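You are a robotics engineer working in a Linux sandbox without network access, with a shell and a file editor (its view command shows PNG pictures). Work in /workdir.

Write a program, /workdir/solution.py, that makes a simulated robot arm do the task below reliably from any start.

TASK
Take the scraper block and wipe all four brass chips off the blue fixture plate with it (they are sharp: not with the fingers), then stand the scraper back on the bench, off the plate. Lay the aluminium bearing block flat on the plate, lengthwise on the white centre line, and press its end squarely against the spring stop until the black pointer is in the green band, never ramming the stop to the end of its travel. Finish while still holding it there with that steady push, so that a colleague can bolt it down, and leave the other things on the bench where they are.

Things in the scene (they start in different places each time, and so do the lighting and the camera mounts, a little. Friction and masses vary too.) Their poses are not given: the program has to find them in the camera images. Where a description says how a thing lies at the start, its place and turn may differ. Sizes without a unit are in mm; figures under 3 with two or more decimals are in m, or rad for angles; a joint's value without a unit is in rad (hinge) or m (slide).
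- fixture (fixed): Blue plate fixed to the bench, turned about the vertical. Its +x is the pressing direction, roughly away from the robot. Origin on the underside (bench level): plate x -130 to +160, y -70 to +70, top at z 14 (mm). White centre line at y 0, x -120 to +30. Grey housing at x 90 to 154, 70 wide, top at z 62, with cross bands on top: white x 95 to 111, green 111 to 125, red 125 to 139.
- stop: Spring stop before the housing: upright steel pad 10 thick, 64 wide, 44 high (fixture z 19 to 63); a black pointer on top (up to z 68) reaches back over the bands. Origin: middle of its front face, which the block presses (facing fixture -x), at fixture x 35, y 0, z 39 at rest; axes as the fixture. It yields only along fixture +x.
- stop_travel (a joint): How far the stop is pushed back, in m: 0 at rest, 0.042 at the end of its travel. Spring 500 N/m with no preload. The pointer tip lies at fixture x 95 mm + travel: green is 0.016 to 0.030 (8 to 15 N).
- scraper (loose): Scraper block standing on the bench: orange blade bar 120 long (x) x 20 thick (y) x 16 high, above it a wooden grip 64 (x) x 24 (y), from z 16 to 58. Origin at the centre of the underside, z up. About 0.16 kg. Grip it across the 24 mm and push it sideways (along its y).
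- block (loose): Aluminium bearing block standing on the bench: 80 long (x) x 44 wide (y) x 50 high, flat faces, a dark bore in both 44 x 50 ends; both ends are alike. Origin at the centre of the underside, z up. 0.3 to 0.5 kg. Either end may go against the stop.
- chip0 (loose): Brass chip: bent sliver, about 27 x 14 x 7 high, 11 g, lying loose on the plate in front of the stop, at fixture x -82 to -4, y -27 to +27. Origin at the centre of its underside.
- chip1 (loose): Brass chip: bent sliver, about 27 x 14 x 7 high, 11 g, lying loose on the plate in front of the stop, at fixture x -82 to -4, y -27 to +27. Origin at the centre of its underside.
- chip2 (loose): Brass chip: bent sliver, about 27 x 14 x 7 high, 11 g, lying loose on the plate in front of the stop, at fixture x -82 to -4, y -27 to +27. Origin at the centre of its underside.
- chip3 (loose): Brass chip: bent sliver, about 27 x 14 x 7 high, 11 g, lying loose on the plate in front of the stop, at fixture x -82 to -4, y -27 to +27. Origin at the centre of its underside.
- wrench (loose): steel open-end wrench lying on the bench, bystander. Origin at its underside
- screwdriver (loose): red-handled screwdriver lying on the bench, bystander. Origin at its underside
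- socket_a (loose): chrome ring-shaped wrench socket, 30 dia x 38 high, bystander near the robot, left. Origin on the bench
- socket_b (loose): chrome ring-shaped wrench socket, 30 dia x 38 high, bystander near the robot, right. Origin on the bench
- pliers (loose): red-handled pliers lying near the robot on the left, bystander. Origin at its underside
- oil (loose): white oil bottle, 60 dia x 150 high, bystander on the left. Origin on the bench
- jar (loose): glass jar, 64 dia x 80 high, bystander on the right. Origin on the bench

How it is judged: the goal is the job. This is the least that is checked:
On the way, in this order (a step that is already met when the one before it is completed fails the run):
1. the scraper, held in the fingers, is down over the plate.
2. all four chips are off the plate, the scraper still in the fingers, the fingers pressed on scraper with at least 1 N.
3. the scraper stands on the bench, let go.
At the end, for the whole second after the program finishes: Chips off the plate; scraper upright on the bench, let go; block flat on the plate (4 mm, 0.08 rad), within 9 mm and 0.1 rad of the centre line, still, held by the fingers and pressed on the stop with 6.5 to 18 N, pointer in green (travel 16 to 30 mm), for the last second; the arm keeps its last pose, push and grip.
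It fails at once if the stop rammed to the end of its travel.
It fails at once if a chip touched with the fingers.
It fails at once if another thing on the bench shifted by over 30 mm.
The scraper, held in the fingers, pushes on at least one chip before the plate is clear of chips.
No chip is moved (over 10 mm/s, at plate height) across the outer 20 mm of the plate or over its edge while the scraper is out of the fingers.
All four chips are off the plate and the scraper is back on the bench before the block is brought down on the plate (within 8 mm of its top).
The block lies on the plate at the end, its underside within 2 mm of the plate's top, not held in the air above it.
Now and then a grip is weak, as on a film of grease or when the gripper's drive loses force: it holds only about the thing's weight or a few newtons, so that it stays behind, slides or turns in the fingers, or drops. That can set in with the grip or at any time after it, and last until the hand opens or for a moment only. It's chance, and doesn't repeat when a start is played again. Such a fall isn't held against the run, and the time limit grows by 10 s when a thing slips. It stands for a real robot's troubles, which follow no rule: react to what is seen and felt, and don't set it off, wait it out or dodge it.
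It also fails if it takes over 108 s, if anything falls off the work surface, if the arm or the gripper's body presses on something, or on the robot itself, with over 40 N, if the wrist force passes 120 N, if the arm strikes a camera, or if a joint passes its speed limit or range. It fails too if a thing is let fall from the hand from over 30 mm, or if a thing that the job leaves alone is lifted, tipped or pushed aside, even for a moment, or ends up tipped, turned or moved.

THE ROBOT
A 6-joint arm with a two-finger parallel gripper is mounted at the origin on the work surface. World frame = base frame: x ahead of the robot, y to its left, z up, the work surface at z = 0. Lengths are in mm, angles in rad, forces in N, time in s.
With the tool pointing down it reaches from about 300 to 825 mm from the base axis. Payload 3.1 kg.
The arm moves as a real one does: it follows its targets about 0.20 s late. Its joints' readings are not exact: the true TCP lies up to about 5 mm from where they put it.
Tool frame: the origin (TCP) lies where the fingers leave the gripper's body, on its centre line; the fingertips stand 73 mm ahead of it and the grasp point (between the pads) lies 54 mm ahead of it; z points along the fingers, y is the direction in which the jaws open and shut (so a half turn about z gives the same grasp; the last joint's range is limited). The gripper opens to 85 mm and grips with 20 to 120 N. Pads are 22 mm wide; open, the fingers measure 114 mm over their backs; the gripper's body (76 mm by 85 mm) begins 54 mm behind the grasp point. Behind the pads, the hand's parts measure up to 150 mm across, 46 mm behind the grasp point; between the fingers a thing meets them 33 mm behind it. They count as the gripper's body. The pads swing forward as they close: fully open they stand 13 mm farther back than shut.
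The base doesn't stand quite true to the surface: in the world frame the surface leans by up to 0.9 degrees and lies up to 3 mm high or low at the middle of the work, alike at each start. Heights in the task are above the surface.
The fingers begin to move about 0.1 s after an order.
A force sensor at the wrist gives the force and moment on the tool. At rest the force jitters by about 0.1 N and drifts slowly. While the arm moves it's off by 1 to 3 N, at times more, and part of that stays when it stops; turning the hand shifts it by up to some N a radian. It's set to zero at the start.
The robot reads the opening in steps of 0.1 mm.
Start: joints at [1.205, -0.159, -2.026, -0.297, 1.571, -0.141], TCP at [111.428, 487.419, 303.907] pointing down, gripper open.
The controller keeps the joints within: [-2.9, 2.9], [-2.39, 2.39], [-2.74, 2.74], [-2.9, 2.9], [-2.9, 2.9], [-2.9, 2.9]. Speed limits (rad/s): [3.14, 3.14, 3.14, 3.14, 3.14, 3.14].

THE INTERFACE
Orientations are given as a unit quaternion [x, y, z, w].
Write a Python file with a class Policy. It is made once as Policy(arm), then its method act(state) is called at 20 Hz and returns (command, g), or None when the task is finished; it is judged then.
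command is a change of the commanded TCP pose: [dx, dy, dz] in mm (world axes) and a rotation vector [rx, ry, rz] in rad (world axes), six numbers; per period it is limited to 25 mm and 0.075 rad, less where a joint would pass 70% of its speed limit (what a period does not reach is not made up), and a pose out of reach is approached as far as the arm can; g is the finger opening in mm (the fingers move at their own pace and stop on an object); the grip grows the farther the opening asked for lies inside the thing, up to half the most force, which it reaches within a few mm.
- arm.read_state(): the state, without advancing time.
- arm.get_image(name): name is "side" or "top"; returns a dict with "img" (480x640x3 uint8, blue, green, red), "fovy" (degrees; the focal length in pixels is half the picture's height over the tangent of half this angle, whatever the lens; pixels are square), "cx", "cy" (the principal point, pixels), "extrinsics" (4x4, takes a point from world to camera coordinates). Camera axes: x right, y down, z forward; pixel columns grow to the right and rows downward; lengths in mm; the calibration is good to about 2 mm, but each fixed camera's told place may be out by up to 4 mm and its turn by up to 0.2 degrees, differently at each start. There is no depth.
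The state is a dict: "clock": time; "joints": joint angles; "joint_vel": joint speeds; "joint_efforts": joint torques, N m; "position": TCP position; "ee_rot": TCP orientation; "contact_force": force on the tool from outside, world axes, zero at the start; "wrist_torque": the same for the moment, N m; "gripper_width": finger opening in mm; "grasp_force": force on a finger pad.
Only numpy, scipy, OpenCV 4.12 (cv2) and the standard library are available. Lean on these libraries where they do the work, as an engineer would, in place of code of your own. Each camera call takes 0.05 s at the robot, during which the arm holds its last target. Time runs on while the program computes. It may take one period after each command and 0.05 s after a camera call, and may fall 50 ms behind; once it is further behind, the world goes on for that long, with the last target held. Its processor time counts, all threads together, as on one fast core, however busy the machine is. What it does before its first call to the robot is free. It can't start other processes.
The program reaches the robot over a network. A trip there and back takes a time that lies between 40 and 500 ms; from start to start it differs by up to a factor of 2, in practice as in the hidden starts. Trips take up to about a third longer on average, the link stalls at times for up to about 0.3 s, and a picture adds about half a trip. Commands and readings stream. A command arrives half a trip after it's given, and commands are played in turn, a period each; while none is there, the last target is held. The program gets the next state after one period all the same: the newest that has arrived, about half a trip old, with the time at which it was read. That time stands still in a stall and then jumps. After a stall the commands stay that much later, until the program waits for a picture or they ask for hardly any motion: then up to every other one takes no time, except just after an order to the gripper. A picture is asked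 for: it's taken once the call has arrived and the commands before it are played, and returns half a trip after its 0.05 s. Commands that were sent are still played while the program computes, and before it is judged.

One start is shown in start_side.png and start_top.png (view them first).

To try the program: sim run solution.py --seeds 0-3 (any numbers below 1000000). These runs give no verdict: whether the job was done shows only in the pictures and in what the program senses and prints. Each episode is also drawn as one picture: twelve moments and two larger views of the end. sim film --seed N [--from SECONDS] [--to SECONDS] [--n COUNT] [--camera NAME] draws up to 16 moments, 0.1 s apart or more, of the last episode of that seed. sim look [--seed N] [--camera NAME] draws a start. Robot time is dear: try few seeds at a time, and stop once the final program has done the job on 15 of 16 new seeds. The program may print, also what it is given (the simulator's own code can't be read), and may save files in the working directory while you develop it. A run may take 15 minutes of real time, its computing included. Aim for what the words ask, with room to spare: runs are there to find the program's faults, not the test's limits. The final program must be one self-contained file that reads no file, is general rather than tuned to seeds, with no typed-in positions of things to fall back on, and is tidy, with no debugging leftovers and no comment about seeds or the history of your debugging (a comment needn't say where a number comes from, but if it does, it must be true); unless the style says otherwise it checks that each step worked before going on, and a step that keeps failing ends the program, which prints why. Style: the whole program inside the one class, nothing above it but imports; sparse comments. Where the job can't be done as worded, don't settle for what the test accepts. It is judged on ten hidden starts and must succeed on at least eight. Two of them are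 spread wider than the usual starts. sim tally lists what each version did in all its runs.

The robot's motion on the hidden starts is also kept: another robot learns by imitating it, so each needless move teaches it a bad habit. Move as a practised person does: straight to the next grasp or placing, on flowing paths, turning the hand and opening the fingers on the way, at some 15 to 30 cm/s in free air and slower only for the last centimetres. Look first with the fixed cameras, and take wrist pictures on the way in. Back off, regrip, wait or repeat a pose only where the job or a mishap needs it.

View /workdir/start_side.png

View /workdir/start_top.png

```bash
cd /workdir; ls -la; sim --help; sim run --help; sim film --help; sim look --help; python3 -V; nproc
```

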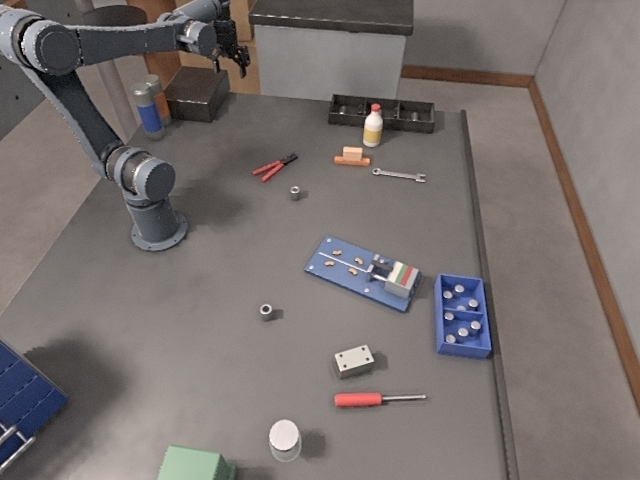

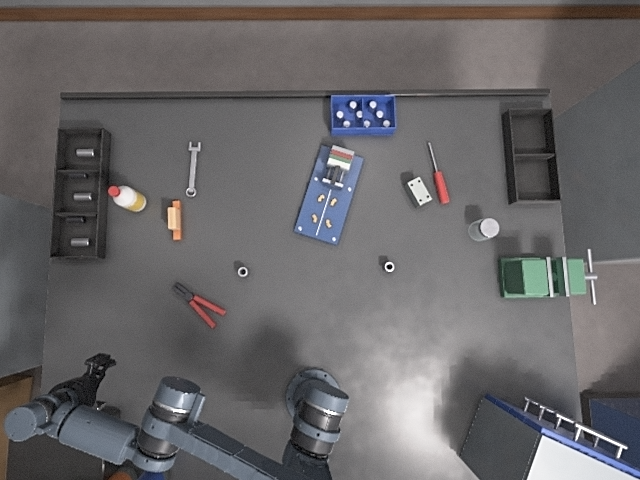

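```text
total 836
drwxr-xr-x  3 agent agent   4096 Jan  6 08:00 .
drwxr-xr-x 23 root  root    4096 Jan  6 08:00 ..
drwxr-xr-x  2 agent agent   4096 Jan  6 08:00 pics
-rw-r--r--  1 agent agent 411791 Jan  1  1970 start_side.png
-rw-r--r--  1 agent agent 428107 Jan  1  1970 start_top.png
usage: sim [-h] {run,look,film,tally} ...

positional arguments:
  {run,look,film,tally}

options:
  -h, --help            show this help message and exit
usage: sim run [-h] [--seeds SEEDS] [--film] program

positional arguments:
  program

options:
  -h, --help     show this help message and exit
  --seeds SEEDS
  --film
usage: sim film [-h] [--seed SEED] [--from START] [--to STOP] [--n N]
                [--camera CAMERA]

options:
  -h, --help       show this help message and exit
  --seed SEED
  --from START
  --to STOP
  --n N
  --camera CAMERA
usage: sim look [-h] [--seed SEED] [--camera CAMERA]

options:
  -h, --help       show this help message and exit
  --seed SEED
  --camera CAMERA
Python 3.13.15
4
```

```bash
cd /workdir; mkdir -p data; cat > grab.py <<'E'
import numpy as np, pickle, time, os
class Policy:
    def __init__(s, arm):
        s.arm=arm
        st=arm.read_state(); print(st)
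        d={n:arm.get_image(n) for n in ('top','side')}
        d['top2']=arm.get_image('top')
        print(arm.read_state()['clock'])
        for n in ('top','side'): print({k:v for k,v in d[n].items() if k!='img'})
        k=len(os.listdir('/workdir/data'))
        pickle.dump(d,open('/workdir/data/s%02d.pkl'%k,'wb'))
    def act(s,st): return None
E
sim run grab.py --seeds 0-1; ls data pics; sim look --seed 2; sim tally
```

```text
seed 0: ran (2.48 s)
  peaks (forces smoothed over 0.04 s; joint_speed as a share of its limit): {'wrist_N': 0.07, 'joint_speed': 0.0}
  printed:
    {'clock': 0.0, 'joints': array([ 1.20586222, -0.15849726, -2.03287544, -0.28945467,  1.5730341 ,
           -0.14101873]), 'joint_vel': array([-3.04534056e-04, -1.16862916e-03, -2.80645099e-04,  1.02687497e-04,
           -7.78610164e-04, -9.55611893e-05]), 'joint_efforts': array([-6.50974084e-03, -2.31225503e+01,  1.82756721e+01, -4.45605078e+00,
           -3.51227031e-03,  1.49608607e-02]), 'position': array([109.6179447 , 484.87837019, 298.68835401]), 'ee_rot': array([ 0.78166548,  0.6236569 , -0.00665375,  0.00262161]), 'contact_force': array([0., 0., 0.]), 'wrist_torque': array([-5.74161962e-05, -8.07864224e-04,  4.88685471e-04]), 'grasp_force': 0.0, 'gripper_width': 85.40999999999998}
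    1.05
    {'fovy': 63.875016282010414, 'cx': 312.7692350846611, 'cy': 235.84706321513775, 'extrinsics': array([[-5.87194190e-03, -9.99856505e-01,  1.58899276e-02,
            -1.05094726e+01],
           [-9.89079656e-01,  3.46707567e-03, -1.47341144e-01,
             4.90361821e+02],
           [ 1.47264910e-01, -1.65815827e-02, -9.88958087e-01,
             1.12389042e+03],
           [ 0.00000000e+00,  0.00000000e+00,  0.00000000e+00,
             1.00000000e+00]])}
    {'fovy': 59.683535396403244, 'cx': 315.9896375936911, 'cy': 239.26681412956358, 'extrinsics': array([[ 9.91288203e-01,  1.31690845e-01,  2.28453112e-03,
            -4.84322050e+02],
           [ 1.01560588e-01, -7.53211948e-01, -6.49890151e-01,
            -2.16991146e+01],
           [-8.38638472e-02,  6.44460459e-01, -7.60024718e-01,
             1.22583648e+03],
           [ 0.00000000e+00,  0.00000000e+00,  0.00000000e+00,
             1.00000000e+00]])}
seed 1: ran (2.25 s)
  peaks (forces smoothed over 0.04 s; joint_speed as a share of its limit): {'wrist_N': 0.07, 'joint_speed': 0.0}
  printed:
    {'clock': 0.0, 'joints': array([ 1.20587093, -0.15848928, -2.03288759, -0.28946334,  1.57303656,
           -0.14099568]), 'joint_vel': array([-0.00082729, -0.00080012, -0.00016915,  0.00038585,  0.00067606,
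            0.00056404]), 'joint_efforts': array([ 1.57725085e-03, -2.31714523e+01,  1.82941295e+01, -4.45051257e+00,
            3.76972395e-02,  3.47717785e-02]), 'position': array([109.61287171, 484.87820825, 298.67957909]), 'ee_rot': array([ 0.78166993,  0.62365126, -0.00665927,  0.00262357]), 'contact_force': array([0., 0., 0.]), 'wrist_torque': array([0.00936361, 0.00624204, 0.00352831]), 'grasp_force': 0.0, 'gripper_width': 85.40999999999998}
    0.8667
    {'fovy': 63.875016282010414, 'cx': 312.7692350846611, 'cy': 235.84706321513775, 'extrinsics': array([[-2.00013682e-02, -9.99736128e-01,  1.12968616e-02,
             9.01532463e+00],
           [-9.87585774e-01,  1.79949790e-02, -1.56046534e-01,
             4.88650917e+02],
           [ 1.55802071e-01, -1.42777640e-02, -9.87685102e-01,
             1.14439160e+03],
           [ 0.00000000e+00,  0.00000000e+00,  0.00000000e+00,
             1.00000000e+00]])}
    {'fovy': 59.683535396403244, 'cx': 315.9896375936911, 'cy': 239.26681412956358, 'extrinsics': array([[ 9.94158286e-01,  1.05560448e-01, -2.25009642e-02,
            -4.83428852e+02],
           [ 6.65751007e-02, -7.63837560e-01, -6.41965682e-01,
             3.85621246e+00],
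           [-8.49532664e-02,  6.36717499e-01, -7.66403138e-01,
             1.22787687e+03],
           [ 0.00000000e+00,  0.00000000e+00,  0.00000000e+00,
             1.00000000e+00]])}
2 run
data:
s00.pkl
s01.pkl

pics:
picture: /workdir/pics/look_1.png
version 1, grab.py: 2 runs, on seeds 0-1; peak wrist force 0 N, highest fall 0 mm, largest shift of a thing to be left alone 0 mm
The program as it stands hasn't run.
```

```bash
cd /workdir; sim run grab.py --seeds 2-11 | grep -E "^seed|^    [0-9]"; cat > v.py <<'E'
import pickle,cv2,numpy as np,glob
fs=sorted(glob.glob('data/s*.pkl'))
ims=[pickle.load(open(f,'rb'))['top']['img'][70:370,40:600] for f in fs]
cv2.imwrite('m.png',np.vstack([np.hstack(ims[i:i+3]) for i in range(0,12,3)]))
d=pickle.load(open(fs[0],'rb'))
cv2.imwrite('a.png',cv2.resize(d['top']['img'][100:290,140:480],None,fx=5,fy=5,interpolation=cv2.INTER_CUBIC))
cv2.imwrite('b.png',cv2.resize(d['side']['img'][120:420,260:480],None,fx=5,fy=5,interpolation=cv2.INTER_CUBIC))
E
python3 v.py; ls pics
```

View /workdir/m.png

View /workdir/a.png

View /workdir/b.png

```text
seed 2: ran (2.53 s)
    1.1167
seed 3: ran (2.5 s)
    1.0917
seed 4: ran (2.34 s)
    0.9333
seed 5: ran (2.63 s)
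    1.1917
seed 6: ran (2.23 s)
    0.8417
seed 7: ran (2.48 s)
    1.0667
seed 8: ran (2.54 s)
    1.125
seed 9: ran (2.46 s)
    1.05
seed 10: ran (2.58 s)
    1.175
seed 11: ran (2.1 s)
    0.7333
look_1.png
```

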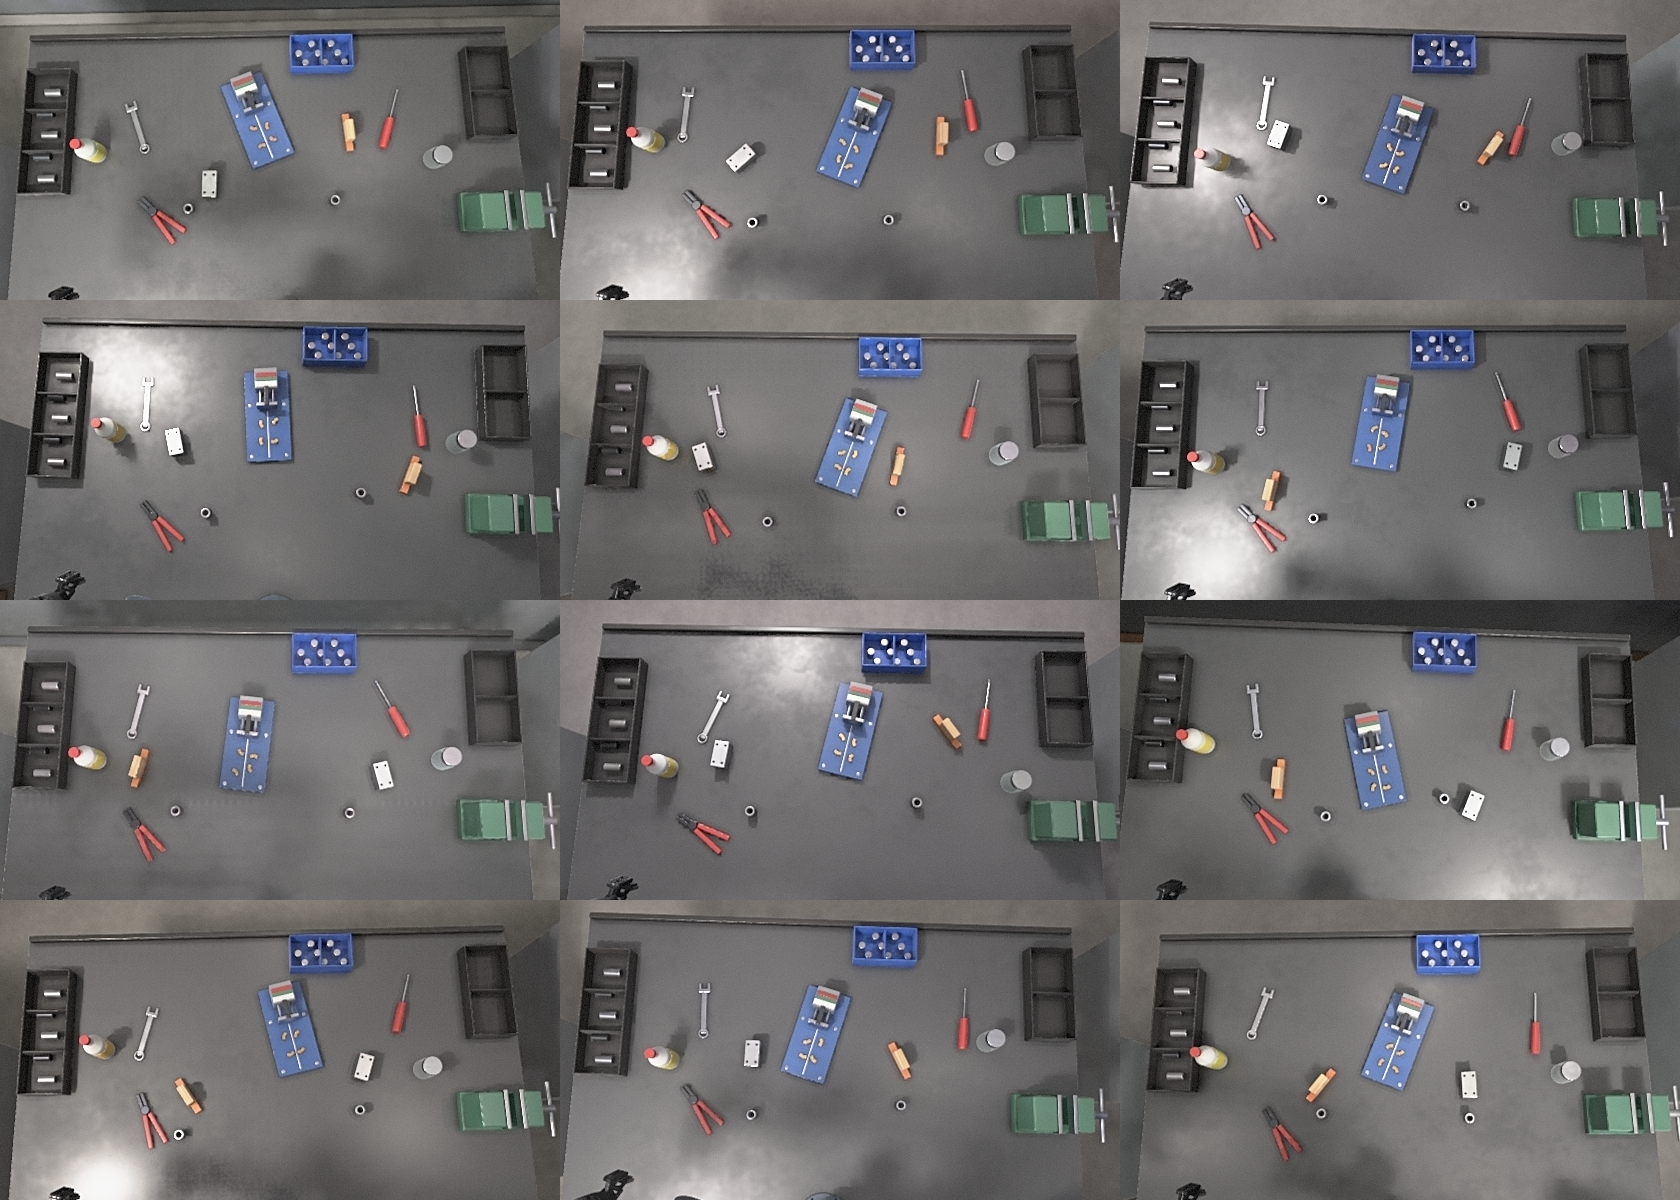

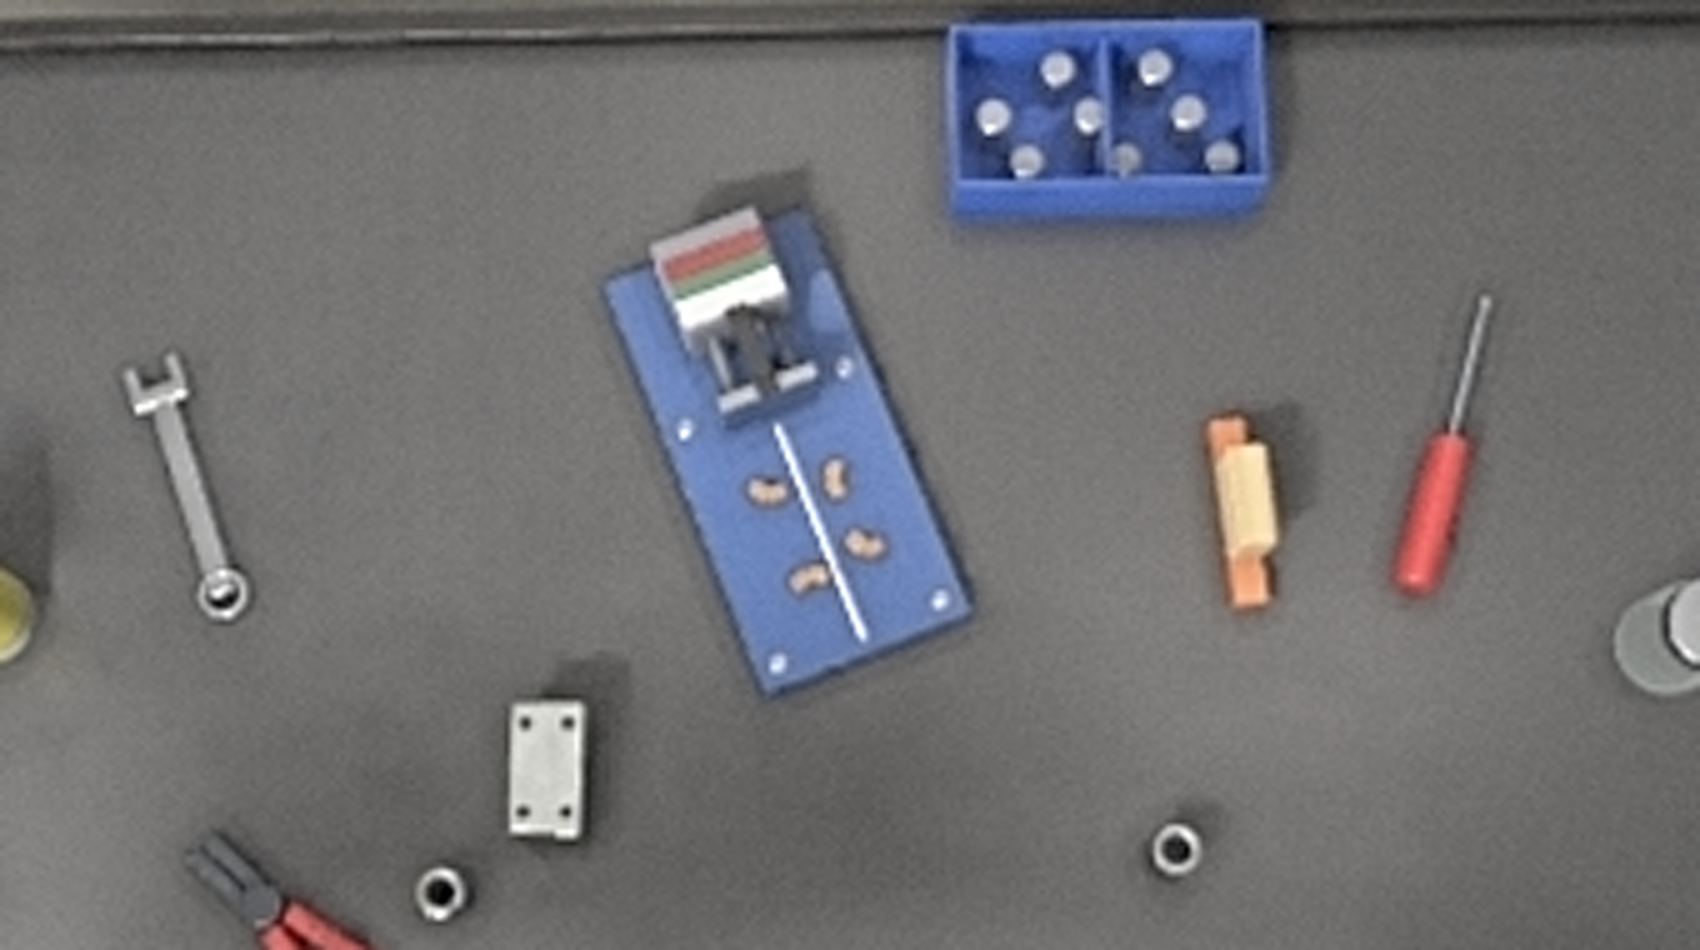

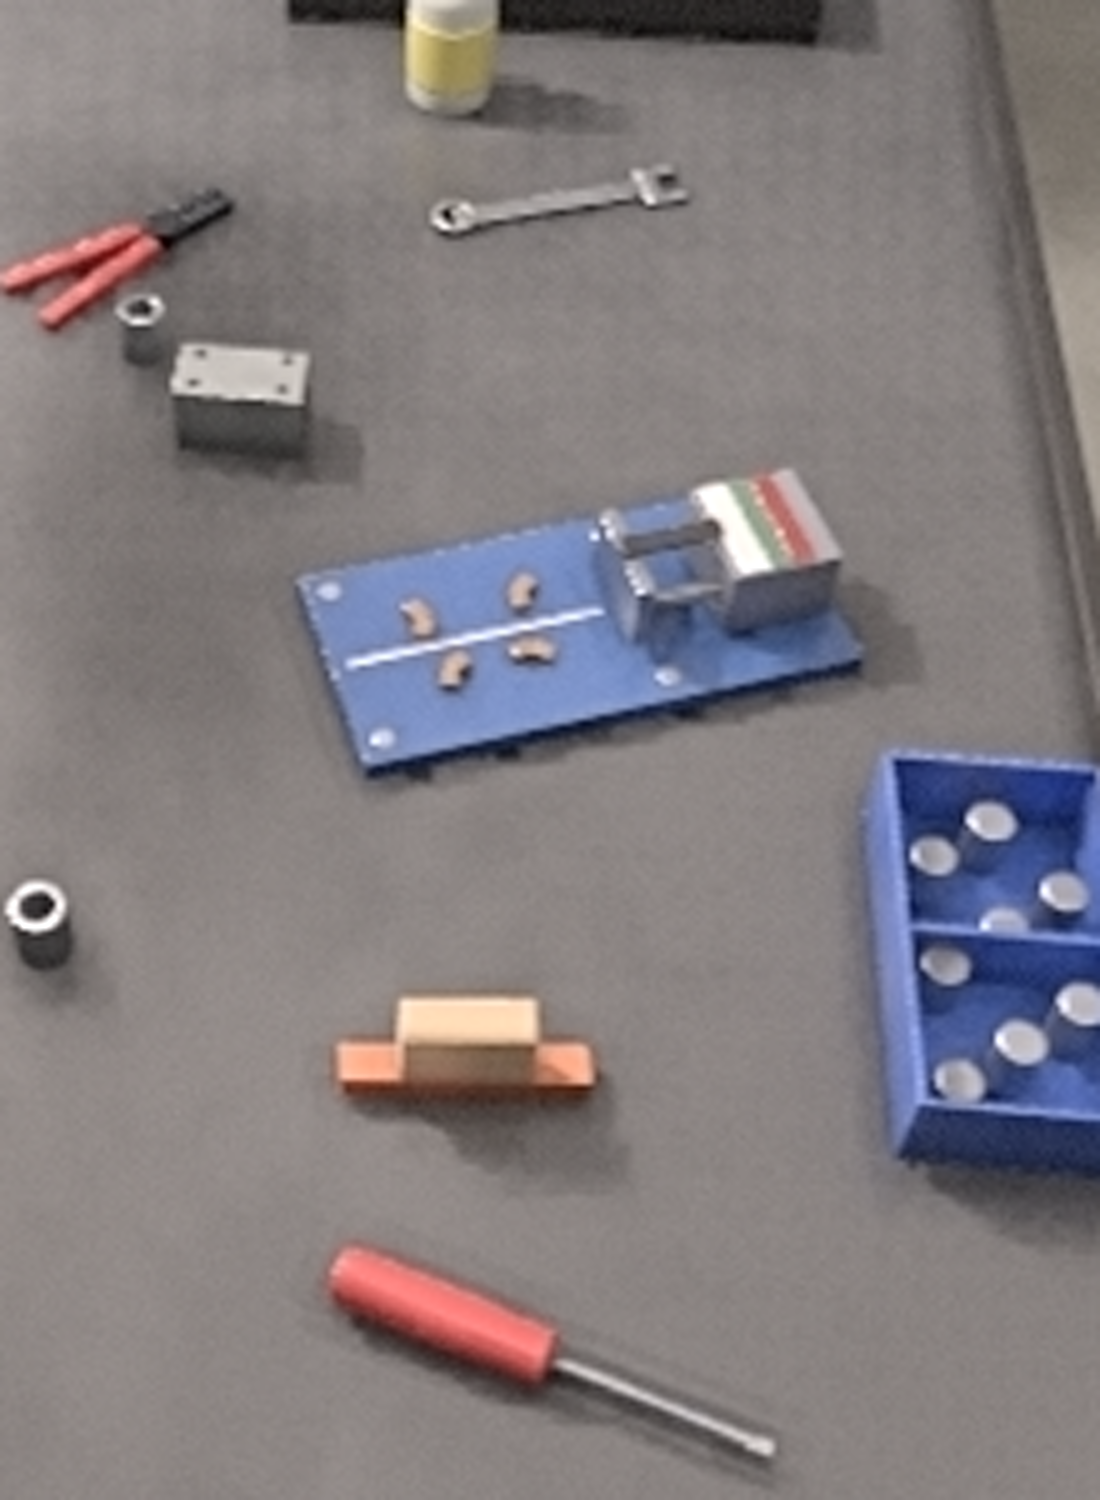

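```bash
cd /workdir; cat > v.py <<'E'
import pickle,cv2,numpy as np,glob
fs=sorted(glob.glob('data/s*.pkl'))
D=[pickle.load(open(f,'rb')) for f in fs]
for d in D:
    o=[]
    for n in('top','side'):
        E=d[n]['extrinsics']; o+=list(-E[:3,:3].T@E[:3,3])
    print(np.round(o), d['top']['fovy'], d['side']['cx'], np.abs(d['top']['img'].astype(int)-d['top2']['img']).mean(), np.abs(d['top']['extrinsics']-d['top2']['extrinsics']).max())
ims=[d['side']['img'][90:450,180:520] for d in D]
cv2.imwrite('m.png',np.vstack([np.hstack(ims[i:i+4]) for i in range(0,12,4)]))
cv2.imwrite('a.png',cv2.resize(np.hstack([D[3]['top']['img'],D[3]['side']['img']]),None,fx=1.5,fy=1.5,interpolation=cv2.INTER_CUBIC))
E
python3 v.py
```

View /workdir/m.png

View /workdir/a.png

```text
[ 304.   17. 1206.  585. -728.  933.] 63.875016282010414 315.9896375936911 2.885564236111111 0.0
[ 319.    6. 1184.  585. -743.  919.] 63.875016282010414 315.9896375936911 2.905933159722222 0.0
[ 314.   35. 1209.  580. -725.  954.] 63.875016282010414 315.9896375936911 2.9285286458333335 0.0
[ 327.   18. 1211.  565. -721.  918.] 63.875016282010414 315.9896375936911 2.989709201388889 0.0
[ 305.    4. 1211.  600. -754.  947.] 63.875016282010414 315.9896375936911 2.841589626736111 0.0
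[ 313.   29. 1198.  569. -731.  937.] 63.875016282010414 315.9896375936911 2.936181640625 0.0
[ 341.    2. 1199.  586. -744.  930.] 63.875016282010414 315.9896375936911 2.833283420138889 0.0
[ 302.    8. 1190.  567. -748.  938.] 63.875016282010414 315.9896375936911 2.913871527777778 0.0
[ 335.   27. 1200.  600. -739.  956.] 63.875016282010414 315.9896375936911 3.26310546875 0.0
[ 313.   15. 1210.  599. -726.  942.] 63.875016282010414 315.9896375936911 2.917707248263889 0.0
[ 340.    9. 1216.  602. -725.  956.] 63.875016282010414 315.9896375936911 2.8651421440972222 0.0
[ 312.    9. 1216.  591. -744.  959.] 63.875016282010414 315.9896375936911 3.0471788194444445 0.0
```

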